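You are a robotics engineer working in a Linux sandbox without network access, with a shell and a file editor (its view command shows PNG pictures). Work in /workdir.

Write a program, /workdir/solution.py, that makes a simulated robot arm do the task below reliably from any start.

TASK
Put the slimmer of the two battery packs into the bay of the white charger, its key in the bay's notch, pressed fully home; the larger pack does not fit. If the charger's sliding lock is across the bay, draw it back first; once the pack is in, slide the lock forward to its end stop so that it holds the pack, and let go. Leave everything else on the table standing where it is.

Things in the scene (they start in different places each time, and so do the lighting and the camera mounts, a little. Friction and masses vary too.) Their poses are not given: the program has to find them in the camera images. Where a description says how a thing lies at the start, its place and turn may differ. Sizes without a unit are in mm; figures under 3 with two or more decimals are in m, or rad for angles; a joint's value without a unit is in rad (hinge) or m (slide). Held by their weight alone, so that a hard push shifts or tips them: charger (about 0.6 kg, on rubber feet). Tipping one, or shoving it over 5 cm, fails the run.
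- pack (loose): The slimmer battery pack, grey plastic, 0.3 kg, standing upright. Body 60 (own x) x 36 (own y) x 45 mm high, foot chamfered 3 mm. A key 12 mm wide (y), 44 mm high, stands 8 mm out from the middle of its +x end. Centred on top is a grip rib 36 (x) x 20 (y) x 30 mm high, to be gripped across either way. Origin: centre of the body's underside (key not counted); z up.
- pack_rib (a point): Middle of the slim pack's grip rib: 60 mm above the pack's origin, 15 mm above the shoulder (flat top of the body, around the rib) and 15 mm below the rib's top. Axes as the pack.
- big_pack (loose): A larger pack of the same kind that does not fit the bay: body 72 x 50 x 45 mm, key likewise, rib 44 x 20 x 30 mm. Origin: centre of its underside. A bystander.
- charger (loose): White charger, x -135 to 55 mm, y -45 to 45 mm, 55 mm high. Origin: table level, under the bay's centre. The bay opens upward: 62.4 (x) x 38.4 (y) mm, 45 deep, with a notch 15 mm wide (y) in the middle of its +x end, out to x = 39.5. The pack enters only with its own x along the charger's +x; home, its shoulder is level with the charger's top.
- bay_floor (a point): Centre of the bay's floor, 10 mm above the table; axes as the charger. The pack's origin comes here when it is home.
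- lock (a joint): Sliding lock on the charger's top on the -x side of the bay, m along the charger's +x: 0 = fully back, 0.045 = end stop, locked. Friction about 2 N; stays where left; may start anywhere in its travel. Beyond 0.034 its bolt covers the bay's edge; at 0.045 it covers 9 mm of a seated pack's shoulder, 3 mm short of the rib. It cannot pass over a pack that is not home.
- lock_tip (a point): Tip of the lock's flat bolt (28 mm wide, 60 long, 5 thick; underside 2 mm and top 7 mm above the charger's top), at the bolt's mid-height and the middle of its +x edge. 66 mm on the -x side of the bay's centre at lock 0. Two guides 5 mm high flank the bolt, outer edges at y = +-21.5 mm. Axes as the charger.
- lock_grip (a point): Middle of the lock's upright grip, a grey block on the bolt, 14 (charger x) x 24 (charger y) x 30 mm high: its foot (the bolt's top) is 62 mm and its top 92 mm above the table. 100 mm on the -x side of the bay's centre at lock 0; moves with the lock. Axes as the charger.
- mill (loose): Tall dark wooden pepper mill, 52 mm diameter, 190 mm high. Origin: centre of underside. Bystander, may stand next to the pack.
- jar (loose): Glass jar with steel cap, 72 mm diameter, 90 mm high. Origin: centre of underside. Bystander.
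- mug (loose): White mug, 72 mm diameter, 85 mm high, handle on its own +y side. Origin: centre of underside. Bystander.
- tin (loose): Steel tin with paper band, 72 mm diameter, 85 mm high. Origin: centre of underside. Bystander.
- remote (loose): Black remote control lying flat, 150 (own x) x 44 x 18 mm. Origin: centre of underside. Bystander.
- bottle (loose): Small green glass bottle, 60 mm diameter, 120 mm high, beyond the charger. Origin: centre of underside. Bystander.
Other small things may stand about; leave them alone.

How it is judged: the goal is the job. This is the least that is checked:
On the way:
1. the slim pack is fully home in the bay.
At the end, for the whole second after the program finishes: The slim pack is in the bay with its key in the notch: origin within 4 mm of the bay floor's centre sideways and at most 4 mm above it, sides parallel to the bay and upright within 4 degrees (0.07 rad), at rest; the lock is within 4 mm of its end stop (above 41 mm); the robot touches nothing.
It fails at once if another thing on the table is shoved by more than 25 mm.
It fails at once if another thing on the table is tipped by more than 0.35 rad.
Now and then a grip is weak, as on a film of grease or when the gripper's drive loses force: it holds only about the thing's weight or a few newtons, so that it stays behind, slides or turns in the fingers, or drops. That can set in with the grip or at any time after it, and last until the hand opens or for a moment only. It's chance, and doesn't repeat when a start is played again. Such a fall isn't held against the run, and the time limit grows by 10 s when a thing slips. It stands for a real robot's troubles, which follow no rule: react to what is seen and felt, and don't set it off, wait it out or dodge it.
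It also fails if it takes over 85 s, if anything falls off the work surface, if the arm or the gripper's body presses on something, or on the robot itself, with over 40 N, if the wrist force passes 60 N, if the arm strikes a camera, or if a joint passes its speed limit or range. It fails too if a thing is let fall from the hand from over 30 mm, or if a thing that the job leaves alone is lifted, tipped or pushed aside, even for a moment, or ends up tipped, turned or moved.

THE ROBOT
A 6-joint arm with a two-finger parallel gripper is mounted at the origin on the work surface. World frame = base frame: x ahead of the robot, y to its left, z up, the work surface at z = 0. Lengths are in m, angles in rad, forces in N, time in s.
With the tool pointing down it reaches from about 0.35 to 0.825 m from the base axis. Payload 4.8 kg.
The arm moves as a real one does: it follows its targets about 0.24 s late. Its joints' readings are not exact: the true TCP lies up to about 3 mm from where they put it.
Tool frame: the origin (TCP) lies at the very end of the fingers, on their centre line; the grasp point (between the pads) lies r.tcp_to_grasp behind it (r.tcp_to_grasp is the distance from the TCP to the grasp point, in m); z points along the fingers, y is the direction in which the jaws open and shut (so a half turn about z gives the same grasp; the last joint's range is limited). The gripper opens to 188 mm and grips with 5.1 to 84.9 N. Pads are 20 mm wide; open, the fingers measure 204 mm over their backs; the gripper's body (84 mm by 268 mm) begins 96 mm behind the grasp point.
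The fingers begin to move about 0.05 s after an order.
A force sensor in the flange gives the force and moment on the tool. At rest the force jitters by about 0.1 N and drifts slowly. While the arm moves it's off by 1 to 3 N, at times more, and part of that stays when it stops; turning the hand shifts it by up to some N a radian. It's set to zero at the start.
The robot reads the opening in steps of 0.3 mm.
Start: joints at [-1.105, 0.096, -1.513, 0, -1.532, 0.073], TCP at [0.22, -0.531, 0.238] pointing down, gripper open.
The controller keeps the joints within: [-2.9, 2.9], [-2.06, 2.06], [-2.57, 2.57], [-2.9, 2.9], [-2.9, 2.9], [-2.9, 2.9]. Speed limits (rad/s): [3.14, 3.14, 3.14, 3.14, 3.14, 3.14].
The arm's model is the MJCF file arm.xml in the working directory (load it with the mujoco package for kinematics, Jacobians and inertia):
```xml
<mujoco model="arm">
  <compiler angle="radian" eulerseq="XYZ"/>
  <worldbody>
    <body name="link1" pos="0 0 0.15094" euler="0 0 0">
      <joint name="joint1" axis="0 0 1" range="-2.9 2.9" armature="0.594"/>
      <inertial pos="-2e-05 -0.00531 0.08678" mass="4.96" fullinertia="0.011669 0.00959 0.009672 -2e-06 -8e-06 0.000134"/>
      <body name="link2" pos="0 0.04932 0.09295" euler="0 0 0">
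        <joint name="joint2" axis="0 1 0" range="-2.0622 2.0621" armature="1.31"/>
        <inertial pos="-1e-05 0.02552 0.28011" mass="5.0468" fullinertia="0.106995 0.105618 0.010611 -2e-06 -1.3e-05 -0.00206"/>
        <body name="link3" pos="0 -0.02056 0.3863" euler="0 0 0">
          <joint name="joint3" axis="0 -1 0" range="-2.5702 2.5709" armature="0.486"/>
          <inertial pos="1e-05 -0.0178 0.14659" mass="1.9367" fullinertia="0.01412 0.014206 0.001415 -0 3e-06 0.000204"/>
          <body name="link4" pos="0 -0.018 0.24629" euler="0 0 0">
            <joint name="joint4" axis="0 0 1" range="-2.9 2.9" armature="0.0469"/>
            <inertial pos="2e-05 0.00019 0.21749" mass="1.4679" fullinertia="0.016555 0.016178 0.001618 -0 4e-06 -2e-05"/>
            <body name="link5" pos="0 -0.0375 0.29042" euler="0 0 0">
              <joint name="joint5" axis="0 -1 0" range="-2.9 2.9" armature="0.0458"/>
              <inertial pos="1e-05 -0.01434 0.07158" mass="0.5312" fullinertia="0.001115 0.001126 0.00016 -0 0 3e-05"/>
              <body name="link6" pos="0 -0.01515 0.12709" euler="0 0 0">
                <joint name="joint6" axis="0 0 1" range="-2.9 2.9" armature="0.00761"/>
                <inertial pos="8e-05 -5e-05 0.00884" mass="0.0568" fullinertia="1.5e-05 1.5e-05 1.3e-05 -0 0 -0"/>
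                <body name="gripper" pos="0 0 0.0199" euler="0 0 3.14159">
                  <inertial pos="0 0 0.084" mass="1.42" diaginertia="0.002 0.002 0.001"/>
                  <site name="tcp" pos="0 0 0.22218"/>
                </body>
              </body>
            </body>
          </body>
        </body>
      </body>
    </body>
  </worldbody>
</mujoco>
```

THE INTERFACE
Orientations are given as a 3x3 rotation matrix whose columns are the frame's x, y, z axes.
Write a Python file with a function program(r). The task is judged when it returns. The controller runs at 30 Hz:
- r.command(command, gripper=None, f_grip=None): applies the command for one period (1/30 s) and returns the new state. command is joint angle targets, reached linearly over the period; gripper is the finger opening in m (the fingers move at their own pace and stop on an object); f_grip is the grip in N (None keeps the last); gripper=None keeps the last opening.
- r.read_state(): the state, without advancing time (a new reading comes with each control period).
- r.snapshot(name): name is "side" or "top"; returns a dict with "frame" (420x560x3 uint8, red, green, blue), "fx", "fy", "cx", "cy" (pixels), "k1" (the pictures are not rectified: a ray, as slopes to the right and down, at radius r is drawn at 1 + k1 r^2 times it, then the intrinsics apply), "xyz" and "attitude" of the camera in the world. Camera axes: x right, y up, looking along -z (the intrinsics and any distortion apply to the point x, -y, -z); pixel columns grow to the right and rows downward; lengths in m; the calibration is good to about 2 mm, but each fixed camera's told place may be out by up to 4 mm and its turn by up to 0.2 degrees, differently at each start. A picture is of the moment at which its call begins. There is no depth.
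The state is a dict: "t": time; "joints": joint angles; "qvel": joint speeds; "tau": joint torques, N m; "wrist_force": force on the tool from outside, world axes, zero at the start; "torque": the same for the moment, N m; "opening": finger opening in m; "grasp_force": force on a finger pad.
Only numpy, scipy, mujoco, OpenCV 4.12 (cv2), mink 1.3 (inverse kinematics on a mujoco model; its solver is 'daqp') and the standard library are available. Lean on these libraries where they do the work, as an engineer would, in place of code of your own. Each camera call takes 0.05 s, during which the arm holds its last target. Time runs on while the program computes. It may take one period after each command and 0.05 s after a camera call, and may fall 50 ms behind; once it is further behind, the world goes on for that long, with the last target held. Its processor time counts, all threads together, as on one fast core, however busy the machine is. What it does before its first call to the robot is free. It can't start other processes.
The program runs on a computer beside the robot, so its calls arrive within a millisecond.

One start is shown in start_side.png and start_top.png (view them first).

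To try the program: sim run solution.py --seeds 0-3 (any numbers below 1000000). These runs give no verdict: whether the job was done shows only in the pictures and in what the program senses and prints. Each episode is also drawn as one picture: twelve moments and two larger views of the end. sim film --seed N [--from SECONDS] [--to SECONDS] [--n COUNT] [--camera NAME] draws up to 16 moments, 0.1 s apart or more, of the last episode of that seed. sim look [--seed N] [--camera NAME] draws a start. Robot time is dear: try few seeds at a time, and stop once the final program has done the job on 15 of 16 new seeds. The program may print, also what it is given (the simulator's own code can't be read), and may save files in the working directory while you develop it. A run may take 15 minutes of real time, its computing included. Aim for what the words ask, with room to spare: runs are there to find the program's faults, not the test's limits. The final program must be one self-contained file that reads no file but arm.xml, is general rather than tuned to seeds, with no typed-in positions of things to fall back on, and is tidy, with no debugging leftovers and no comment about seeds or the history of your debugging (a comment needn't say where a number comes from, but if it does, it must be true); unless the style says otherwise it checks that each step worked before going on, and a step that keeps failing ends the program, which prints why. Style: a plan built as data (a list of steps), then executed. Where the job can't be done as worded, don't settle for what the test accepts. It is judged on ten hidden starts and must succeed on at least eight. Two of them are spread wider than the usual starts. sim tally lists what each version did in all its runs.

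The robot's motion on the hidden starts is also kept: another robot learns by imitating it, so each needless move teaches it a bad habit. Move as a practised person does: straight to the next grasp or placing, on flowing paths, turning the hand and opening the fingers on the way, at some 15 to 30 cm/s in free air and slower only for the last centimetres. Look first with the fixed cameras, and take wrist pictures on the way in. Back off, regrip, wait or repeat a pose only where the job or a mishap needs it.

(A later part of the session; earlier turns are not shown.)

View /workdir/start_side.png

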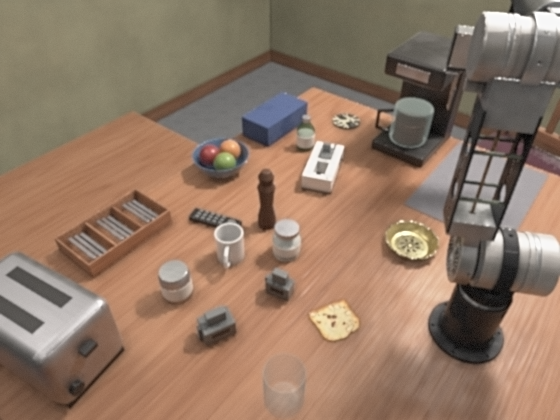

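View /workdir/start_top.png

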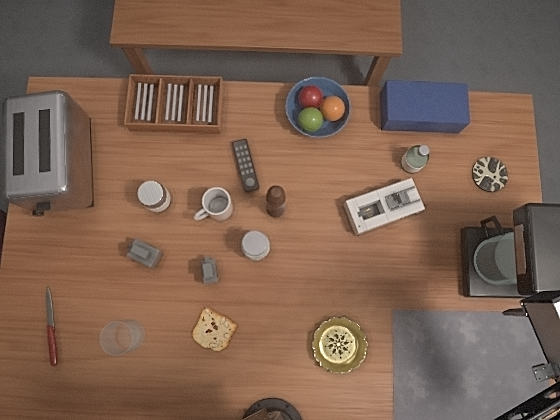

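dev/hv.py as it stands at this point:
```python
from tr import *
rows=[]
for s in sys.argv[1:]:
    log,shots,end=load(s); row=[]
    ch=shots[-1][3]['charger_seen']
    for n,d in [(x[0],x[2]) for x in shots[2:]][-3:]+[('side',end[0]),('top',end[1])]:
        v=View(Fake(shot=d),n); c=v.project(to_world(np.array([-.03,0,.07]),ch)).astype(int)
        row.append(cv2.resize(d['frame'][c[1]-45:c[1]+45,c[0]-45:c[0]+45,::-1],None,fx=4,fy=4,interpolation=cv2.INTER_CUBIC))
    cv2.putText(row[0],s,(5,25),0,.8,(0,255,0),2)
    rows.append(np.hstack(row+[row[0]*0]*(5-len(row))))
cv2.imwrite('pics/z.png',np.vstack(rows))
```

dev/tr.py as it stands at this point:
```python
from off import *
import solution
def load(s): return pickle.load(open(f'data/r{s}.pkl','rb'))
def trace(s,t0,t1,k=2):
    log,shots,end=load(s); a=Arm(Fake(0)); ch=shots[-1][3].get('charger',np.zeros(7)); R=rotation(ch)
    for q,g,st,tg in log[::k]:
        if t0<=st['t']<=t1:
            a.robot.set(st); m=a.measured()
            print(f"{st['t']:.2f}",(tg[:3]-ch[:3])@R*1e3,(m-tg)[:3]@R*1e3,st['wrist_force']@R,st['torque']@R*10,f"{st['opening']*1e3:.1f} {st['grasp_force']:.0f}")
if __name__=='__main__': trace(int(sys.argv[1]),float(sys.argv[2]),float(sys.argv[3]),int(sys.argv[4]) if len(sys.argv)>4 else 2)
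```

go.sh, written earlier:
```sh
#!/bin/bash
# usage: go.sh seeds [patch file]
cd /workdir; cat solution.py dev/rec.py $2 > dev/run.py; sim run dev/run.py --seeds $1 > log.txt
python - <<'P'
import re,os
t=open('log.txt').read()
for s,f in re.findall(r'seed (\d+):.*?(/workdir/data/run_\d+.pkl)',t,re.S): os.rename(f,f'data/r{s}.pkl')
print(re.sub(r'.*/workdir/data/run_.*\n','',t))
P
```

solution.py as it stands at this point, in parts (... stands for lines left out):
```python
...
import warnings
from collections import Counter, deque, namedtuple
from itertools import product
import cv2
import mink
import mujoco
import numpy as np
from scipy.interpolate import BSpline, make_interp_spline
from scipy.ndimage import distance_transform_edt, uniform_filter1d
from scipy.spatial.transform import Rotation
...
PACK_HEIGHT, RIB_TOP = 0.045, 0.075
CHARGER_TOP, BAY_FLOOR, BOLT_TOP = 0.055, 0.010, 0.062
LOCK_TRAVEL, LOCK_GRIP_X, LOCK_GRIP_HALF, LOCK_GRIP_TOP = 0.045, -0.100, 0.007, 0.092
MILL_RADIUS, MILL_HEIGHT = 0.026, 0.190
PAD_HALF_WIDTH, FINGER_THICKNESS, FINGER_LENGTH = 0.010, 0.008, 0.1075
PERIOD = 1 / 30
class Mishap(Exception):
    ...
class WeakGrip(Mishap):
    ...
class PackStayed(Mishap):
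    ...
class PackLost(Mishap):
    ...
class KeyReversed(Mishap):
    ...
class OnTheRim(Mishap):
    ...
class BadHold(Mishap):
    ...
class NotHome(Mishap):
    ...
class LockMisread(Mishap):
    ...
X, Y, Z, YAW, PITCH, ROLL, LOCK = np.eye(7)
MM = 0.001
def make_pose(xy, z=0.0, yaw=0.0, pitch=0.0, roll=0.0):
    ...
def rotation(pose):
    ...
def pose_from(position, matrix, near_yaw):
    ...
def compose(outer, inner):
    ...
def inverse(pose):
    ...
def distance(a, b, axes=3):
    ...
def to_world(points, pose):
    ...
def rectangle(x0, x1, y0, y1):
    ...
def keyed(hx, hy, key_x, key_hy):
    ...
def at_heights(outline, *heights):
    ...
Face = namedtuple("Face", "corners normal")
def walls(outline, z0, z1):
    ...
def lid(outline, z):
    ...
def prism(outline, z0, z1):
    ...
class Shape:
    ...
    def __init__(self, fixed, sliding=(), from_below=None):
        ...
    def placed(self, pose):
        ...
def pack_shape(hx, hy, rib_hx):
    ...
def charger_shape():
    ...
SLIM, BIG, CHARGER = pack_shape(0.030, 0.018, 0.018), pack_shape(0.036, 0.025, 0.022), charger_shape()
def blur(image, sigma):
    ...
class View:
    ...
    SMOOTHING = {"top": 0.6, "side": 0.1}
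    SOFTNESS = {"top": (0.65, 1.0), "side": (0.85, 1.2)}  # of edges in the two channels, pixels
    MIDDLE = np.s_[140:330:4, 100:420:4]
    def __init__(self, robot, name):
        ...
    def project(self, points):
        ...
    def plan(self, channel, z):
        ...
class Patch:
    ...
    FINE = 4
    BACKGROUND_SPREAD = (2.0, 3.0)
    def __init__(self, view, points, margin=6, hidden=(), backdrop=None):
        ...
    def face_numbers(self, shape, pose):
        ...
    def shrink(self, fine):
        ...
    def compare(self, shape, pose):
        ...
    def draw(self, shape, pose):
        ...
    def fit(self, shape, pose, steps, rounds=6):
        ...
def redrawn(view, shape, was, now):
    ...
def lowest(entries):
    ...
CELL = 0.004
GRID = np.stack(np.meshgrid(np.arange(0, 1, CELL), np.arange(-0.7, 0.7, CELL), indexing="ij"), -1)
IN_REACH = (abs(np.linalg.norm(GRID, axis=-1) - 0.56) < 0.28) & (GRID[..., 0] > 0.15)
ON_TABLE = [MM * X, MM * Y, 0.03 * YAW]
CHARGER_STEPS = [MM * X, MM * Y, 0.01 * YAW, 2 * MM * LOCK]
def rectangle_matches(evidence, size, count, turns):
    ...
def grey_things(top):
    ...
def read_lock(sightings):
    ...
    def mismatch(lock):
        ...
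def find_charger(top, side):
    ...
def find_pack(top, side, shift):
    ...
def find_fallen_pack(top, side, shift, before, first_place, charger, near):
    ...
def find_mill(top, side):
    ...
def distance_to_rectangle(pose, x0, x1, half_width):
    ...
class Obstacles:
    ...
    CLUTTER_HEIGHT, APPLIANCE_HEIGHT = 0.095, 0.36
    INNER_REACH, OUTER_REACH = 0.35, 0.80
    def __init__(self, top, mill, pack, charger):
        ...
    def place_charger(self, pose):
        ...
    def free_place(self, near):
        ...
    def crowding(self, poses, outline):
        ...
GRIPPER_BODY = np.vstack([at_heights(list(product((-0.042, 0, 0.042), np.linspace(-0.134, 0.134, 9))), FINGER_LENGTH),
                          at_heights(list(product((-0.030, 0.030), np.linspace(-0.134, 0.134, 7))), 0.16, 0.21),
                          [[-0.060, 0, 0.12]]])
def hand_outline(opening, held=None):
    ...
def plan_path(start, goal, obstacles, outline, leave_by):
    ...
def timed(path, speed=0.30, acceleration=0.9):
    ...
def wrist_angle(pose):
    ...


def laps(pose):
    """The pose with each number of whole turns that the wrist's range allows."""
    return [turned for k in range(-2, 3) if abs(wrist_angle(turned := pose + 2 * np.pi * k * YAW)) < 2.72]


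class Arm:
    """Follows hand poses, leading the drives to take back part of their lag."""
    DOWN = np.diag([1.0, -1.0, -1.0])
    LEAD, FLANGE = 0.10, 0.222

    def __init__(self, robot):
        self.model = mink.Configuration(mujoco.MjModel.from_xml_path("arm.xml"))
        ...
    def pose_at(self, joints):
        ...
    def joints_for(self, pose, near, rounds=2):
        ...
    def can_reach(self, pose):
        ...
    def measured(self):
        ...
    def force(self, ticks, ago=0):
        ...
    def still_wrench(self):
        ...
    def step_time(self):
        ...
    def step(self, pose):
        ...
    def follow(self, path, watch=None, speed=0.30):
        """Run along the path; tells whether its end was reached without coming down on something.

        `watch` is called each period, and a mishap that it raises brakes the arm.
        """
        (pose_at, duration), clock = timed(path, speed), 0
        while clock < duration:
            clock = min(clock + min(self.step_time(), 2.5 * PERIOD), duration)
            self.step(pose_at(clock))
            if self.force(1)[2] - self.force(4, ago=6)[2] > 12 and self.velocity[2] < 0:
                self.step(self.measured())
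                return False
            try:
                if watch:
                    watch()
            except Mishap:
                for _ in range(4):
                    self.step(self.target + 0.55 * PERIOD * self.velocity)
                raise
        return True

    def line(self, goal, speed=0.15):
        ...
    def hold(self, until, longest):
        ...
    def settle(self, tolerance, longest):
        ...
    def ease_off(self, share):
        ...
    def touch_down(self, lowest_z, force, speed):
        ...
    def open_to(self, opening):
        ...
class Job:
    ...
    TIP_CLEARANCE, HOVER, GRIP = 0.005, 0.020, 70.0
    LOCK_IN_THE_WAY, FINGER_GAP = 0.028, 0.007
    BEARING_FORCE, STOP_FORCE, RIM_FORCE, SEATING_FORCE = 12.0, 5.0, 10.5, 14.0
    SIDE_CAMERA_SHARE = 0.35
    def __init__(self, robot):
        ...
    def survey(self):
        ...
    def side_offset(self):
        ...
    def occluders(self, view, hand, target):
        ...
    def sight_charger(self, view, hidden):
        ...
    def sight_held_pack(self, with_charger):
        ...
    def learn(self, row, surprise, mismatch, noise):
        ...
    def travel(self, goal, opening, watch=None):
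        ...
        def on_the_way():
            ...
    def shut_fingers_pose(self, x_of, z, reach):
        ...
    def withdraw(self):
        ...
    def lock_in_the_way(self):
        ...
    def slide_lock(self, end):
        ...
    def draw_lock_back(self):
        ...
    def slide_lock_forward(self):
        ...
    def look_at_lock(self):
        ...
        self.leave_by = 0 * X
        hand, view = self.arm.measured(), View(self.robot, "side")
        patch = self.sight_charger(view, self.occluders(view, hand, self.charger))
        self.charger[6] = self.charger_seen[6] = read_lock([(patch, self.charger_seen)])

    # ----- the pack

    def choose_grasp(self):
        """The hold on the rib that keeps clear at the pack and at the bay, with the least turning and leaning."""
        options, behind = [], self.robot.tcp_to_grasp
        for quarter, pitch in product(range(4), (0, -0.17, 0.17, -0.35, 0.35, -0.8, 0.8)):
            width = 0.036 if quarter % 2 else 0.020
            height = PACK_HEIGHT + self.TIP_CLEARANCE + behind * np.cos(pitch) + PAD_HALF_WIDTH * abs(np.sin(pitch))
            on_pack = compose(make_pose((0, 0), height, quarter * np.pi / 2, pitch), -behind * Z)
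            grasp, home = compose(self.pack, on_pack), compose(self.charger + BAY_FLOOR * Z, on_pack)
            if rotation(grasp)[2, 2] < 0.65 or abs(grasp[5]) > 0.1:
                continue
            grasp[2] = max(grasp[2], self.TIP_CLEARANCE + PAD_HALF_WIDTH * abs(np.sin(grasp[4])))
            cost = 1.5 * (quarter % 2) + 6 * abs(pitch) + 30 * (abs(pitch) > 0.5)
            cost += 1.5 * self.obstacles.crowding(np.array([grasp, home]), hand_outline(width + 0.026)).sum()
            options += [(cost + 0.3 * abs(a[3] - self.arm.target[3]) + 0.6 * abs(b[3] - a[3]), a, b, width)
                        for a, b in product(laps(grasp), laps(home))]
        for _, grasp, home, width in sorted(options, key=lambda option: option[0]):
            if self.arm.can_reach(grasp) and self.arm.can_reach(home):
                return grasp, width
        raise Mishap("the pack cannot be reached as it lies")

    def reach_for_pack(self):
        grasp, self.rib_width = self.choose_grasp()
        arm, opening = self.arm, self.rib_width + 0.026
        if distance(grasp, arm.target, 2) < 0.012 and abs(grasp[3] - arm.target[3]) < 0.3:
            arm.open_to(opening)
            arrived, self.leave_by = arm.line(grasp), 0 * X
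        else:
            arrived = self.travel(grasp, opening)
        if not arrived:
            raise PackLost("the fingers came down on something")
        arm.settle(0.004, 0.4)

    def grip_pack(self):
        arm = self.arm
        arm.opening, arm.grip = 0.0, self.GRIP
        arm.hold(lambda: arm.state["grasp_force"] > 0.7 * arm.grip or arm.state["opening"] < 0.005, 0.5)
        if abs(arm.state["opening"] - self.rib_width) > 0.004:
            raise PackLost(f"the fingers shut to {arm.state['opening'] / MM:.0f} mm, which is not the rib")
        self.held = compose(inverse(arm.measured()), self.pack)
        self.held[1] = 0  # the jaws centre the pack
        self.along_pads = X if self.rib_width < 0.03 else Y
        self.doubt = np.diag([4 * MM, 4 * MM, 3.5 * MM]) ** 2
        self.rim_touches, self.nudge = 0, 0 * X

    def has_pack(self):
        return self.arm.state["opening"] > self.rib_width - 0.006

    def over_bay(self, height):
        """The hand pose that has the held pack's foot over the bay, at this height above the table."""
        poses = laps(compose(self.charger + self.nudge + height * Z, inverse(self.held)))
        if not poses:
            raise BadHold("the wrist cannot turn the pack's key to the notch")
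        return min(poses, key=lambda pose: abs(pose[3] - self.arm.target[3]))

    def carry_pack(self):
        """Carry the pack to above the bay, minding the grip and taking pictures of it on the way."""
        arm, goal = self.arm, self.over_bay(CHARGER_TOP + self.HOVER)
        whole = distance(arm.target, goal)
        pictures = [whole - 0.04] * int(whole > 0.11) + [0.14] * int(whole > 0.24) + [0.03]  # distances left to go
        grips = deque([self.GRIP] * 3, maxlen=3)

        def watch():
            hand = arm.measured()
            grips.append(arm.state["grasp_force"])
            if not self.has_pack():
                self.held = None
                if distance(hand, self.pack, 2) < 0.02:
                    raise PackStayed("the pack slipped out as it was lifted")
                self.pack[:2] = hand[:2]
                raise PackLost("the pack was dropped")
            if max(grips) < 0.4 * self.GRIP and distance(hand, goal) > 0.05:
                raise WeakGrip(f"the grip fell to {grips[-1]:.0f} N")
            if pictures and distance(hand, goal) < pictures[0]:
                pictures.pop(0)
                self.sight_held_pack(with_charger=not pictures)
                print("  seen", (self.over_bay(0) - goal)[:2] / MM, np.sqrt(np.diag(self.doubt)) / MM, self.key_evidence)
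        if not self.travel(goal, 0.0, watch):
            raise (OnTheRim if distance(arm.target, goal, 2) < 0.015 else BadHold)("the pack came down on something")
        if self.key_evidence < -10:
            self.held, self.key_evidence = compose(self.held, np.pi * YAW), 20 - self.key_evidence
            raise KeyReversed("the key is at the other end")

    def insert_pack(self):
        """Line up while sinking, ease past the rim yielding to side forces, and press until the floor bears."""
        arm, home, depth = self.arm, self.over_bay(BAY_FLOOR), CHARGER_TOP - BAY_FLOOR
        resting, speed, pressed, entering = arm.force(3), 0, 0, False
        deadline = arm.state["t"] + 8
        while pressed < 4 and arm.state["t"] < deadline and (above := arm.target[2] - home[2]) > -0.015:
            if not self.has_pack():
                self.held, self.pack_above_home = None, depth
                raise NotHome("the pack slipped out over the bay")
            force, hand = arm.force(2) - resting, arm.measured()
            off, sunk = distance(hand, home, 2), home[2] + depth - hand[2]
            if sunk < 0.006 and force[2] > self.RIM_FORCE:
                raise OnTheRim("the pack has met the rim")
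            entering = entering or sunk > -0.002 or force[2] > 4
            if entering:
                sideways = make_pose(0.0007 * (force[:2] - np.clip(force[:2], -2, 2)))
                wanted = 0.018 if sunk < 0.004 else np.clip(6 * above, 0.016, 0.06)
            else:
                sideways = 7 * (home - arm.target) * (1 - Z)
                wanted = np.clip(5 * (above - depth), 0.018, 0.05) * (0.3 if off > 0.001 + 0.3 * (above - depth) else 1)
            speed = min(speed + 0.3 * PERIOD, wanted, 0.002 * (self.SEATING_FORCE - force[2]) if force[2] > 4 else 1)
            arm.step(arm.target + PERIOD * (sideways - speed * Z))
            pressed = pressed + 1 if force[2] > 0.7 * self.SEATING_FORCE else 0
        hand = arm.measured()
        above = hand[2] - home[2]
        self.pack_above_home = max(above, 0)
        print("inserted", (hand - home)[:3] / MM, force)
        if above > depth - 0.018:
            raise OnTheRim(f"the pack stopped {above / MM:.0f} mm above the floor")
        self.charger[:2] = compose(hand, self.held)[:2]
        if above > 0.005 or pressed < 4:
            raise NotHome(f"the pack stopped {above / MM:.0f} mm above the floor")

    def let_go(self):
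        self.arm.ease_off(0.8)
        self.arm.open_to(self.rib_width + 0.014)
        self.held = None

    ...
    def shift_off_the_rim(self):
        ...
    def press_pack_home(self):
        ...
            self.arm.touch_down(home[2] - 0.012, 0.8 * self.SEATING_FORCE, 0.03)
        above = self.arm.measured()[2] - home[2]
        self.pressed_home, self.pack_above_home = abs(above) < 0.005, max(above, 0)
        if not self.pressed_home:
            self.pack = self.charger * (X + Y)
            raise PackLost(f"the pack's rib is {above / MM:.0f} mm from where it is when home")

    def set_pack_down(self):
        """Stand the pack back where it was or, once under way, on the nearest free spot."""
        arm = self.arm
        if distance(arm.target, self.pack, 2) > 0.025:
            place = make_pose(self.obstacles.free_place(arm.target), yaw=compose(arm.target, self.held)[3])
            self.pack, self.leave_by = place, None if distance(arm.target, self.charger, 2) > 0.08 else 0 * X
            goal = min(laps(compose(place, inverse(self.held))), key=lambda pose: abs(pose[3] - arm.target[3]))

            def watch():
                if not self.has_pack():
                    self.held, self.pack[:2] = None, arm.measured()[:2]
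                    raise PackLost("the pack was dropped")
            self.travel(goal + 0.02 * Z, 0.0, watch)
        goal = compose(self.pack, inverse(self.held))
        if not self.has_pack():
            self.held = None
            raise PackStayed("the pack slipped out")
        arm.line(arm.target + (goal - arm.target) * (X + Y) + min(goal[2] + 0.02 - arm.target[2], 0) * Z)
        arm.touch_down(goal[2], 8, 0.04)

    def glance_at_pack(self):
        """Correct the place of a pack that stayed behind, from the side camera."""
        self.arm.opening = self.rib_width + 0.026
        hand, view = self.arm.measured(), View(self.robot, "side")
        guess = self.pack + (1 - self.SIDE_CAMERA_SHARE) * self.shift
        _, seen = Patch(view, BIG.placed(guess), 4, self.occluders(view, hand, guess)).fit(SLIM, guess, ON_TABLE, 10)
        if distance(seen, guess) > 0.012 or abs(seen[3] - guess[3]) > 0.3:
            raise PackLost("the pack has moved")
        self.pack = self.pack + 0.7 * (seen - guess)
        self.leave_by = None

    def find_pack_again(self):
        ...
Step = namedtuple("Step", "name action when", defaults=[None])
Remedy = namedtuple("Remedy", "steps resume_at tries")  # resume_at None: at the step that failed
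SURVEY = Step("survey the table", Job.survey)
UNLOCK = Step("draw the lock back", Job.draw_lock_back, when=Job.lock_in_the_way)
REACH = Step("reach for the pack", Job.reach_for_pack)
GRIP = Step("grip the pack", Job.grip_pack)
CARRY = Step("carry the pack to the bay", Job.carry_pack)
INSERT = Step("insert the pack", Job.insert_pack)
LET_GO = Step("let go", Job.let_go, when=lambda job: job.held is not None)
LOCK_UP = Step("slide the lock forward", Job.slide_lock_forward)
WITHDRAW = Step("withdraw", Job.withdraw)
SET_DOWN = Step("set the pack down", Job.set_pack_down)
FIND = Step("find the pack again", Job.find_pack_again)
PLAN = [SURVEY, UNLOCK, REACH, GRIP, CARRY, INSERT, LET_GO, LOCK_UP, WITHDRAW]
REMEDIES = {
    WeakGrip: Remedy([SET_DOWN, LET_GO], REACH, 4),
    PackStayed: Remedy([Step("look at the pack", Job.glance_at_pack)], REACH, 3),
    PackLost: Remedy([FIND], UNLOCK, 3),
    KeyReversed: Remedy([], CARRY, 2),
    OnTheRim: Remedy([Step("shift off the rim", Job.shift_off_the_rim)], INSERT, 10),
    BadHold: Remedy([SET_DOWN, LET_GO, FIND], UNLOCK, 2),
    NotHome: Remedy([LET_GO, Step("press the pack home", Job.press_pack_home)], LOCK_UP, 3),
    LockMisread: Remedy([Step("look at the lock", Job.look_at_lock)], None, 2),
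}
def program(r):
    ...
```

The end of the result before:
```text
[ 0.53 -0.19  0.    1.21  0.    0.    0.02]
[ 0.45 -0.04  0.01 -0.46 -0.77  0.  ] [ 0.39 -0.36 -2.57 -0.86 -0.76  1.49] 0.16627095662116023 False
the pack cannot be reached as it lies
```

```bash
cd /workdir && export OMP_NUM_THREADS=1 && python - <<'E'
s=open('solution.py').read()
def rep(a,b,n=1):
    global s
    assert s.count(a)==n,(s.count(a),a); s=s.replace(a,b)
def between(a,b,new):
    global s
    i=s.index(a); j=s.index(b,i); s=s[:i]+new+s[j:]
rep("LEAD, FLANGE = 0.10, 0.222","LEAD, FLANGE, JOINT_SPEED = 0.10, 0.222, 1.9")
rep('''        (pose_at, duration), clock = timed(path, speed), 0
        while clock < duration:
            clock = min(clock + min(self.step_time(), 2.5 * PERIOD), duration)
            self.step(pose_at(clock))
''','''        (pose_at, duration), clock, pace = timed(path, speed), 0, 1
        while clock < duration:
            advance, joints = pace * min(self.step_time(), 2.5 * PERIOD), self.joints
            clock = min(clock + advance, duration)
            self.step(pose_at(clock))
            pace = 1 / max(1, abs(self.joints - joints).max() / advance / self.JOINT_SPEED)
''')
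between('    def choose_grasp(self):','    def reach_for_pack','''    def choose_grasp(self):
        """The hold on the rib that keeps clear at the pack and at the bay, with the least turning and leaning.

        A lying pack is taken aslant, so that it can be righted, or else from above, so that it can be turned round.
        """
        options, behind = [], self.robot.tcp_to_grasp
        for quarter, lean, sign in product(range(4), (0, 0.17, 0.35, 0.8, np.pi / 2), (1, -1)):
            width = 0.036 if quarter % 2 else 0.020
            height = PACK_HEIGHT + self.TIP_CLEARANCE + behind * np.cos(lean) + PAD_HALF_WIDTH * np.sin(lean)
            on_pack = compose(make_pose((0, 0), height, quarter * np.pi / 2, sign * lean), -behind * Z)
            grasp = compose(self.pack, on_pack)
            if not within_lean(grasp) or abs(grasp[5]) > 0.1:
                continue
            grasp[2] = max(grasp[2], self.TIP_CLEARANCE + PAD_HALF_WIDTH * abs(np.sin(grasp[4])))
            home = compose(self.charger + BAY_FLOOR * Z, on_pack) if within_lean(on_pack) else grasp
            cost = 1.5 * (quarter % 2) + 6 * lean + 30 * (lean > 0.5) + 30 * (lean > 1)
            cost += 1.5 * self.obstacles.crowding(np.array([grasp, home]), hand_outline(width + 0.026)).sum()
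            options += [(cost + 0.3 * abs(a[3] - self.arm.target[3]) + 0.6 * abs(b[3] - a[3]), a, b, width)
                        for a, b in product(laps(grasp), laps(home))]
        for _, grasp, home, width in sorted(options, key=lambda option: option[0]):
            if self.arm.can_reach(grasp) and self.arm.can_reach(home):
                return grasp, width
        raise Mishap("the pack cannot be reached as it lies")

''')
rep('''class Arm:''','''def within_lean(pose):
    return rotation(pose)[2, 2] > 0.65


class Arm:''')
rep('arm.state["grasp_force"] > 0.7 * arm.grip','arm.state["grasp_force"] > 0.5 * self.GRIP')
between('    def has_pack(self):','    def over_bay','''    def mind_the_pack(self):
        """If the fingers have shut on nothing, raise the mishap that fits where the pack was lost."""
        if self.arm.state["opening"] > self.rib_width - 0.006:
            return
        foot, self.held = compose(self.arm.measured(), self.held), None
        if distance(foot, self.pack, 2) < 0.02 and foot[2] < self.pack[2] + 0.08:
            raise PackStayed("the pack slipped out as it was lifted")
        if distance(foot, self.charger, 2) < 0.015:
            self.pack_above_home = min(foot[2], CHARGER_TOP) - BAY_FLOOR
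            raise NotHome("the pack slipped out over the bay")
        self.pack[:2] = foot[:2]
        raise PackLost("the pack was dropped")

''')
rep('''        if not poses:
            raise BadHold("the wrist cannot turn the pack's key to the notch")''','''        if not poses or not within_lean(self.held):
            raise BadHold("the pack cannot be brought to the bay as it is held")''')
between('''            hand = arm.measured()
            grips''','''            if max(grips)''','''            self.mind_the_pack()
            hand = arm.measured()
            grips.append(arm.state["grasp_force"])
''')
rep("if self.key_evidence < -10:","if self.key_evidence < 0:")
between('''            if not self.has_pack():
                self.held, self.pack_above''','''            force, hand = arm.force(2)''','''            self.mind_the_pack()
''')
rep("self.arm.ease_off(0.8)","self.arm.ease_off(1)")
between('    def set_pack_down(self):','    def glance_at_pack','''    def choose_resting_place(self):
        """The pack's pose on the nearest free spot, and the hand's: standing, or else lying with its rib sideways on."""
        arm, spot = self.arm, self.obstacles.free_place(self.arm.target)
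        posture = make_pose(spot) if within_lean(self.held) else np.r_[spot, self.pack[2] % CHARGER_TOP, self.pack[3:]]
        options = []
        for yaw in np.arange(16) * np.pi / 8:
            place = posture + yaw * YAW
            rib_outward = abs(rotation(place)[:2, 2] @ spot)
            options += [(abs(hand[3] - arm.target[3]) + 10 * rib_outward, place, hand)
                        for hand in laps(compose(place, inverse(self.held)))]
        for _, place, hand in sorted(options, key=lambda option: option[0]):
            if arm.can_reach(hand):
                return place, hand
        raise Mishap("there is nowhere to set the pack down")

    def set_pack_down(self):
        """Put the pack back where it was or, once under way, on the nearest free spot."""
        arm, goal = self.arm, compose(self.pack, inverse(self.held))
        if distance(arm.target, goal, 2) > 0.025 or not within_lean(self.held):
            self.pack, goal = self.choose_resting_place()
            in_the_open = arm.target[2] > 0.1 and distance(arm.target, self.charger, 2) > 0.08
            self.leave_by = None if in_the_open else 0 * X
            self.travel(goal + 0.02 * Z, 0.0, self.mind_the_pack)
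        else:
            self.mind_the_pack()
            arm.line(arm.target + (goal - arm.target) * (X + Y) + min(goal[2] + 0.02 - arm.target[2], 0) * Z)
        arm.touch_down(goal[2], 8, 0.04)

''')
open('solution.py','w').write(s)
E
grep -n has_pack solution.py; echo 0 0.03 > dev/k; dev/go.sh 23 dev/p_drop.py;  echo 1 0.01 0.135 > dev/k; dev/go.sh 25-26 dev/p_drop.py
```

```text
seed 23: ran (36.15 s, 4.05 s of it while the program computed)
  peaks (forces smoothed over 0.04 s; joint_speed as a share of its limit): {'wrist_N': 26.32, 'joint_speed': 0.59}
  printed:
      0.0 s: survey the table
      0.7 s: reach for the pack
      3.6 s: grip the pack
      3.9 s: carry the pack to the bay
    inject drop [ 0.54 -0.08  0.17]
             mishap: the grip fell to 0 N
      5.0 s: set the pack down
             mishap: the pack was dropped
      5.1 s: find the pack again
    found [ 0.5  -0.07  0.02  1.12  0.   -1.57  0.  ]
      8.6 s: reach for the pack
     11.2 s: grip the pack
     11.5 s: carry the pack to the bay
             mishap: the pack cannot be brought to the bay as it is held
     11.5 s: set the pack down
     13.8 s: let go
     14.0 s: find the pack again
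    found [ 0.45 -0.06  0.02 -0.06  0.   -1.57  0.  ]
     17.8 s: reach for the pack
             mishap: the fingers came down on something
     20.1 s: find the pack again
    found [ 0.45 -0.06  0.02 -0.05  0.   -1.57  0.  ]
     25.2 s: reach for the pack
             mishap: the fingers came down on something
     27.4 s: find the pack again
    found [ 0.45 -0.06  0.02 -0.06  0.   -1.57  0.  ]
     32.5 s: reach for the pack
    Giving up at 'reach for the pack': the fingers came down on something.
    end 34.8
seed 23 drawn, picture: /workdir/pics/film_80_23.png
1 run

seed 25: ran (40.26 s, 2.52 s of it while the program computed)
  peaks (forces smoothed over 0.04 s; joint_speed as a share of its limit): {'wrist_N': 22.12, 'joint_speed': 0.61}
  printed:
      0.0 s: survey the table
      0.7 s: reach for the pack
      3.8 s: grip the pack
      4.0 s: carry the pack to the bay
      seen [-1.02  2.25] [2.81 1.78 2.74] 32.86992
      seen [-0.68  2.7 ] [1.37 1.57 1.8 ] 101.16374
    inject drop [ 0.43 -0.13  0.13]
      6.4 s: insert the pack
             mishap: the pack slipped out over the bay
      6.4 s: press the pack home
             mishap: the pack's rib is -10 mm from where it is when home
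      9.9 s: find the pack again
    found [ 0.59 -0.16  0.02  1.01  0.   -1.57  0.  ]
     13.4 s: reach for the pack
     15.8 s: grip the pack
     16.0 s: carry the pack to the bay
             mishap: the pack cannot be brought to the bay as it is held
     16.0 s: set the pack down
     18.4 s: let go
     18.5 s: find the pack again
    found [ 0.55 -0.13  0.02 -0.16  0.   -1.57  0.  ]
     22.6 s: reach for the pack
     25.2 s: grip the pack
     25.4 s: carry the pack to the bay
      seen [ 0.23 -3.66] [1.75 1.93 3.5 ] 19.651157
      seen [0.76 0.77] [1.59 1.26 1.9 ] 80.90886
     28.4 s: insert the pack
    inserted [ 0.26 -0.4  34.41] [ 3.91 -1.69 12.74]
             mishap: the pack stopped 34 mm above the floor
     30.1 s: shift off the rim
    overhang [0.31 1.1 ] nudge [-1.7 -4.7]
     31.2 s: insert the pack
    inserted [-0.08 -0.51 -8.73] [ 2.39 -0.28 14.92]
     34.2 s: let go
     34.4 s: slide the lock forward
    lock 0.1861444612562893 True
     38.1 s: withdraw
    Done: the pack is home and the lock is at its end stop.
    end 38.9
seed 26: ran (19.67 s, 0.58 s of it while the program computed)
  peaks (forces smoothed over 0.04 s; joint_speed as a share of its limit): {'wrist_N': 21.55, 'joint_speed': 0.27}
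  printed:
      0.0 s: survey the table
      0.7 s: reach for the pack
      4.0 s: grip the pack
      4.2 s: carry the pack to the bay
      seen [ 3.27 -3.04] [2.51 2.7  2.88] 192.77573
      seen [ 3.01 -1.53] [1.66 2.47 2.63] 242.2157
    inject drop [ 0.55 -0.2   0.13]
      seen [ 2.19 -0.86] [1.27 2.4  2.49] 305.75363
      7.0 s: insert the pack
             mishap: the pack slipped out over the bay
      7.1 s: press the pack home
     10.4 s: slide the lock forward
    lock 13.368870301190922 True
             mishap: the lock stopped 13 mm short
     12.7 s: press the pack home
     14.9 s: slide the lock forward
    lock 4.123577113582173 True
     17.5 s: withdraw
    Done: the pack is home and the lock is at its end stop.
    end 18.3
seed 25 drawn, picture: /workdir/pics/film_82_25.png
seed 26 drawn, picture: /workdir/pics/film_82_26.png
2 run
```

```bash
cd /workdir && export OMP_NUM_THREADS=1 && python dev/hv.py 25 26; python dev/tr.py 26 9.3 17.7 3; python dev/tr.py 23 19.3 20.4 2;  sim film --seed 23 --from 18.6 --to 20.4 --n 4 --camera side; sim tally | tail -8
```

View /workdir/pics/z.png

View /workdir/pics/film_80_23.png

```text
9.37 [  0.6   0.6 106. ] [ 0.  -0.   3.9] [-0.5  0.3  0.4] [ 0.1 -0.   0. ] 0.6 0
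9.47 [  0.6   0.6 103. ] [ 0.  -0.   3.9] [-0.2 -0.1  0.6] [ 0.1  0.  -0. ] 0.6 0
9.57 [  0.6   0.6 100. ] [ 0.  -0.   3.8] [ 0.2 -0.4  0.5] [ 0.1 -0.  -0.2] 0.6 0
9.67 [ 0.6  0.6 97. ] [ 0.  -0.   3.8] [ 0.1 -0.2  0.7] [ 0.1 -0.2 -0.2] 0.6 0
9.77 [ 0.6  0.6 94. ] [ 0.  -0.   3.8] [0.5 0.2 0.8] [ 0.1  0.  -0.1] 0.6 0
9.87 [ 0.6  0.6 91. ] [ 0.  -0.   3.9] [-0.1  0.1 -0.3] [ 0.  -0.1 -0.1] 0.6 0
9.97 [ 0.6  0.6 88. ] [ 0.  -0.   3.9] [ 0.2  0.1 -0. ] [ 0.1 -0.1  0.1] 0.6 0
10.07 [ 0.6  0.6 85. ] [ 0.  -0.   3.9] [ 0.1 -0.1  1.7] [ 0.  -0.2  0.1] 0.6 1
10.17 [ 0.6  0.6 82. ] [-0.  -0.1  6. ] [ 1.1  1.1 11.7] [ 2.4 -3.9  0.1] 0.6 6
10.27 [ 0.6  0.6 84.4] [-0.  -0.7  3. ] [ 1.9  2.8 19.8] [ 7.7 -5.  -0.1] 0.6 10
10.37 [ 0.6  0.6 84.4] [-0.  -0.8  3. ] [ 1.6  3.  18.9] [ 7.1 -4.4 -0.1] 0.6 9
10.47 [ 0.6  0.6 85.8] [ 0.  -0.8  1.5] [ 1.8  2.7 19. ] [ 7.1 -4.4 -0. ] 0.6 9
10.57 [ 0.5  0.6 91.4] [ 0.1 -0.8 -4. ] [ 1.4  2.3 18.6] [ 5.5 -3.2 -0.1] 0.6 9
10.67 [ -0.2   0.6 102.6] [  0.9  -0.3 -14.8] [-0.1 -0.5  7.2] [ 0.5  1.1 -0.2] 0.6 4
10.77 [ -3.2   0.6 114.1] [  4.7   1.  -21.9] [-0.3  0.5 -3.4] [-0.   0.  -0.1] 0.6 0
10.87 [-11.8   0.6 119.5] [ 13.4   1.8 -13.9] [ 0.6  0.3 -0.4] [ 0.9 -0.5  0. ] 0.6 0
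10.97 [-28.3   0.6 118.4] [23.9 -2.1 -2.1] [2.8 0.6 0.1] [-1.1 -2.1 -0.1] 0.6 0
11.07 [-51.9   0.6 114. ] [30.7 -2.5  6.5] [ 1.7 -1.  -1.8] [-0.4 -1.3 -0.4] 0.6 0
11.17 [-75.5   0.6 108.9] [32.  -1.2  7.9] [ 1.7 -0.5 -1.5] [-0.  -0.3 -0.3] 0.6 0
11.27 [-91.8   0.6 102.6] [24.8 -0.3  9.2] [ 0.6  0.5 -0.7] [-0.1  0.2 -0.2] 0.6 0
11.37 [-99.7   0.6  91.9] [ 9.8  0.3 13.8] [-2.6 -1.7 -0.5] [-2.5  1.9 -0.2] 0.6 0
11.47 [-102.1    0.6   78.5] [ 2.3  0.9 17.5] [ 1.1 -2.1 -0.5] [-2.5 -2.1 -0.5] 0.6 0
11.57 [-102.4    0.6   68.4] [-1.2 -0.2 16.1] [-1.1  1.2  1.5] [ 0.8  1.1 -0.1] 0.6 0
11.67 [-102.4    0.6   64.7] [-1.9 -1.5  9.3] [-0.7 -0.7 -0.1] [ 0.  -0.4 -0.1] 0.6 0
11.77 [-102.4    0.6   64. ] [-1.3 -0.7  3.6] [ 0.2 -0.3 -0.5] [0.2 0.1 0.1] 0.6 0
11.87 [-102.4    0.6   61.9] [-1.2 -0.5  3.6] [ 0.2 -0.5  0.1] [ 0.1  0.  -0. ] 0.6 0
11.97 [-102.4    0.6   59.9] [-1.  -0.3  3.4] [-0.3 -0.1  0.7] [ 0.1 -0.1 -0. ] 0.6 0
12.07 [-102.4    0.6   58. ] [-0.8 -0.   3. ] [ 0.1  0.3 -0.3] [-0.  -0.1  0. ] 0.6 0
12.17 [-102.4    0.6   56.2] [-0.8  0.1  4. ] [ 0.6 -0.1  7.3] [ 0.2 -0.4 -0.1] 0.6 4
12.27 [-100.4    0.6   55.9] [-2.8  0.1  4.2] [ 0.4 -0.4 11. ] [-0.5 -1.2 -0.2] 0.6 6
12.37 [-95.4   0.6  56. ] [-7.9  0.1  3.8] [ 0.  -0.4 19.6] [ 0.1 -0.  -0.2] 0.6 10
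12.47 [-88.9   0.6  56.8] [-14.3  -0.    3. ] [-2.8  1.2 21.3] [ 5.1  5.6 -0. ] 0.6 11
12.57 [-84.8   0.6  57.6] [-13.1   0.1   2.2] [-3.4  0.6 19.7] [2.7 4.4 0.2] 0.6 10
12.67 [-82.5   0.6  58.4] [-11.    0.1   1.6] [-5.3  1.  15.8] [ 1.8 10.9 -0. ] 0.6 8
12.77 [-82.1   0.6  59.5] [-8.7  0.2  0.5] [-4.4 -0.4 13.9] [-0.7 10.3  0.1] 0.6 7
12.87 [-82.9   0.6  63.7] [-6.8  0.2 -3.5] [-5.4 -0.2  9.4] [-1.2 10.7  0.1] 0.6 5
12.97 [-84.9   0.6  73.8] [ -3.8   0.7 -13.5] [-4.1 -1.6  4.6] [-4.5  8.3 -0. ] 0.3 2
13.07 [-88.2   0.6  91.2] [  6.9   4.2 -28. ] [-1.5  1.6 -3.7] [1.3 3.1 0.3] 0.6 1
13.17 [-90.9   0.6 111.7] [  7.7   1.6 -31. ] [ 0.8 -1.  -1.3] [-0.2  0.6 -0.1] 0.6 0
13.27 [-89.9   0.6 127.2] [  3.   -1.6 -25.4] [-0.3 -2.8 -0.5] [-0.9  0.7 -0.2] 0.6 0
13.37 [-82.6   0.6 134.9] [ -5.2  -1.3 -15.8] [-0.5 -0.9  0.2] [-0.4  0.6 -0. ] 0.6 0
13.47 [-67.    0.6 137.1] [-18.8   1.3  -6.7] [-1.9  1.6 -1. ] [ 1.9  2.5 -0.1] 0.6 0
13.57 [-44.7   0.6 137.3] [-29.4  -0.8   0.4] [-0.  -0.4  3.3] [-0.3  1.1 -0. ] 0.6 0
13.67 [-22.9   0.6 136.8] [-29.7   0.2   1.7] [-0.8  0.7 -0.6] [-0.1  0.3  0.1] 0.6 0
13.77 [ -8.4   0.6 133.4] [-21.3   0.8   5.2] [-0.9 -0.3 -1.1] [-0.   0.1 -0. ] 0.6 0
13.87 [ -1.8   0.6 123.9] [-6.9 -0.3 12.3] [ 3.  -1.5  0.1] [-0.9 -3.1  0.1] 0.6 0
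13.97 [  0.3   0.6 111.1] [-1.9 -0.6 16.8] [ 0.3 -0.4 -0. ] [ 0.5  0.2 -0.1] 0.6 0
14.07 [  0.5   0.6 101.5] [ 1.  -0.4 15.1] [ 0.9  1.2 -1. ] [ 0.3 -0.6 -0.3] 0.6 0
14.17 [ 0.6  0.6 98. ] [ 0.8 -0.8  9.4] [ 0.3 -0.8 -0.4] [-0.   0.1 -0.3] 0.6 0
14.27 [ 0.6  0.6 96.3] [ 0.9 -0.5  5. ] [ 1.  -0.8 -0.7] [ 0.1 -0.  -0.2] 0.6 0
14.37 [ 0.6  0.6 93.3] [ 0.7 -0.8  5.2] [-0.  -0.3  0.3] [-0.1  0.1  0. ] 0.6 0
14.47 [ 0.6  0.6 90.3] [ 0.5 -0.6  4.8] [-0.3  0.9  0.6] [ 0.2 -0.1  0.1] 0.6 0
14.57 [ 0.6  0.6 87.3] [ 0.5 -0.4  4.3] [0.  0.9 1.3] [-0.1 -0.2  0.1] 0.6 1
14.67 [ 0.6  0.6 84.3] [-1.2 -1.   5.5] [-1.1  1.2  5.2] [1.3 3.2 0. ] 0.6 3
14.77 [ 0.6  0.6 81.3] [-3.2 -0.8  6.6] [ 2.2 -1.  12.2] [-3.2 -5.8 -0.1] 0.3 6
14.87 [ 0.6  0.6 84.6] [-3.  -1.   2.8] [ 0.2  0.7 17. ] [ 1.9 -1.3 -0. ] 0.6 9
14.97 [ 0.6  0.6 84.9] [-3.  -1.   2.6] [ 0.2  1.  16.9] [ 2.1 -1.3  0.1] 0.6 9
15.07 [ 0.5  0.6 87.2] [-3.  -1.   0.2] [ 0.1  0.9 16.8] [ 2.  -1.2  0.1] 0.6 9
15.17 [ 0.4  0.6 95. ] [-2.8 -0.9 -7.5] [-0.5 -0.1 15.9] [-0.1  0.6  0.2] 0.6 8
15.27 [ -0.7   0.6 107. ] [ -1.5  -0.6 -18.5] [-1.9 -1.4 -0.8] [-2.4  3.1 -0.1] 0.6 1
15.37 [ -4.9   0.6 117.1] [  5.4   4.1 -20.6] [ 0.5  0.  -1.4] [-0.1 -0.2 -0.1] 0.6 0
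15.47 [-15.2   0.6 119.8] [13.2  1.2 -9.9] [ 0.6 -1.2  2. ] [ 0.1  0.1 -0.1] 0.6 0
15.57 [-33.6   0.6 116.9] [22.5 -0.6  2.2] [0.  0.9 3.3] [ 0.8 -0.8 -0.3] 0.6 0
15.67 [-56.4   0.6 111.9] [28.4 -1.2  7.7] [0.8 1.  1.7] [-0.1 -0.7 -0.1] 0.6 0
15.77 [-75.8   0.6 106.1] [26.7  0.2  8.6] [-0.5 -0.4  0.5] [-0.2  0.3 -0.1] 0.6 0
15.87 [-86.8   0.6  97.4] [16.5  1.3 11.5] [0.7 1.3 0.2] [0.  0.2 0. ] 0.6 0
15.97 [-90.9   0.6  84.3] [ 1.5  2.5 16.9] [-2.5  1.6  1.4] [ 1.6  3.4 -0.1] 0.6 0
16.07 [-91.8   0.6  72. ] [-0.   0.7 16.9] [ 1.4  0.1 -0.8] [-0.7 -1.4 -0.2] 0.6 0
16.17 [-91.8   0.6  65.8] [-3.  -1.6 12.8] [-2.9 -0.7 -0.2] [-1.   2.1  0. ] 0.6 0
16.27 [-91.8   0.6  64.1] [-1.6 -0.7  5.4] [-0.5  0.6  0. ] [ 0.1 -0.3  0.1] 0.6 0
16.37 [-91.8   0.6  62.6] [-1.4 -0.3  3.5] [ 0.6 -0.8 -0.1] [ 0.  -0.2 -0.3] 0.6 0
16.47 [-91.8   0.6  60.5] [-1.3 -0.2  3.7] [ 0.2 -0.3  0. ] [-0.  -0.1 -0.2] 0.6 0
16.57 [-91.8   0.6  58.3] [-1.1  0.2  3.3] [0.1 0.6 0.5] [ 0.2 -0.1 -0. ] 0.6 0
16.67 [-91.8   0.6  56.4] [-1.   0.2  3.9] [0.8 0.2 4.2] [-0.3 -0.7 -0. ] 0.6 2
16.77 [-90.8   0.6  55.8] [-2.1  0.3  4.3] [ 0.5  0.3 11.3] [-0.  -1.  -0.1] 0.6 6
16.87 [-87.    0.6  55.7] [-5.9  0.2  4.2] [-0.   0.6 16.5] [ 1.1  0.7 -0. ] 0.6 8
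16.97 [-83.8   0.6  56.3] [-9.1  0.2  3.5] [-1.3  1.4 22.2] [ 2.3  3.3 -0. ] 0.6 11
17.07 [-81.9   0.6  57.2] [-10.2   0.1   2.7] [-4.1  2.1 20.7] [6.4 9.  0. ] 0.6 10
17.17 [-80.1   0.6  57.9] [-10.5   0.2   2.1] [-4.9  1.2 17.7] [ 3.8 10.3  0. ] 0.6 9
17.27 [-78.3   0.6  58.4] [-10.3   0.3   1.6] [-4.9  0.8 14.8] [ 1.4 11.   0. ] 0.6 8
17.37 [-76.5   0.6  58.6] [-10.1   0.3   1.5] [-5.2 -0.6 13.3] [-0.1 11.4 -0.1] 0.6 7
17.47 [-74.7   0.6  58.7] [-10.1   0.3   1.3] [-5.3  0.2 12.5] [ 0.2 12.1  0. ] 0.6 7
17.57 [-73.6   0.6  58.9] [-9.5  0.3  1.1] [-5.4  0.1 11.9] [-0.1 12.2 -0. ] 0.6 6
17.67 [-74.1   0.6  61. ] [-7.5  0.3 -0.9] [-5.3  0.1 11.3] [ 0.2 12.   0.1] 0.6 6
19.35 [ 58.3 115.   83.9] [-30.2  -8.   10.2] [-5.1 -1.1 -0.4] [-0.1 -7.1 -1.3] 61.9 0
19.42 [ 74.  119.6  77.8] [-30.   -9.1  10.2] [-3.2 -1.   1. ] [ 0.4 -7.3 -1.3] 61.9 0
19.48 [ 89.5 124.6  71.4] [-29.7  -9.9  10.4] [-4.  -2.4  1.7] [ 0.5 -7.6 -1.1] 61.9 0
19.55 [104.4 129.8  64.7] [-29.  -10.5  10.9] [-2.6 -2.   1.6] [ 1.  -7.9 -1.2] 61.9 0
19.62 [117.9 134.6  57.5] [-27.  -10.3  11.5] [-2.9 -2.5  2.6] [ 1.5 -8.2 -1.2] 61.9 0
19.68 [128.8 138.7  50. ] [-22.9  -9.2  12.2] [-2.6 -0.9  1.2] [ 1.7 -8.4 -1.1] 61.9 0
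19.75 [136.4 141.5  41.7] [-15.7  -6.7  13.1] [-2.8  0.5 -0.7] [ 2.1 -8.7 -0.9] 61.9 0
19.82 [140.8 143.2  32.8] [-9.4 -3.3 14.2] [-4.1 -0.1  1.9] [ 2.3 -8.4 -1.1] 61.9 0
19.88 [142.7 143.9  24.6] [-4.9 -0.7 14.6] [0.3 0.1 1.2] [ 2.  -9.2 -0.6] 61.9 1
19.95 [143.4 144.2  18. ] [-1.3  0.4 13.1] [-1.6 -1.6  1.1] [ 2.9 -9.4 -1.1] 61.9 0
20.02 [143.5 144.2  14.2] [-0.2  0.2 11.4] [-0.9 -0.2 12. ] [-0.5  4.6 -1.8] 61.9 6
20.08 [142.5 144.1  25.6] [-1.1 -1.5  0.1] [ 0.1  5.1 21.5] [ 2.6 15.6 -4.8] 62.2 10
20.15 [142.5 144.1  25.6] [-1.5 -2.5 -0.4] [-2.7 -1.7 14.1] [-4.9  7.6  1.3] 63.1 5
20.22 [142.5 144.1  26.3] [-0.6  0.  -5.6] [-5.8 -0.5  2.3] [ 2.4 -5.6 -1.4] 70.8 0
20.28 [142.5 144.1  29.9] [-0.2 -0.3 -8.4] [-1.  -1.1  0.2] [  2.4 -10.5  -0.4] 73.5 0
20.35 [142.5 144.1  36.3] [ -1.3   0.5 -12.8] [-3.7 -1.2 -1. ] [ 3.1 -9.6 -1.2] 74.1 0
picture: /workdir/pics/part_2_23.png
version 8, dev/run.py: 2 runs, on seeds 8-9; peak wrist force 22 N, highest fall 0 mm, largest shift of a thing to be left alone 0 mm
version 9, dev/run.py: 3 runs, on seeds 1,3,36; peak wrist force 24 N, highest fall 0 mm, largest shift of a thing to be left alone 0 mm
version 10, dev/run.py: 4 runs, on seeds 16-19; peak wrist force 26 N, highest fall 2 mm, largest shift of a thing to be left alone 0 mm
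version 11, dev/run.py: 3 runs, on seeds 16,20-21; peak wrist force 22 N, highest fall 0 mm, largest shift of a thing to be left alone 0 mm
version 12, dev/run.py: 1 runs, on seeds 22; peak wrist force 22 N, highest fall 0 mm, largest shift of a thing to be left alone 0 mm
version 13, dev/run.py: 2 runs, on seeds 23-24; peak wrist force 23 N, highest fall 70 mm, largest shift of a thing to be left alone 0 mm
version 14, dev/run.py: 3 runs, on seeds 23,25-26; peak wrist force 26 N, highest fall 65 mm, largest shift of a thing to be left alone 6 mm
The program as it stands hasn't run.
```

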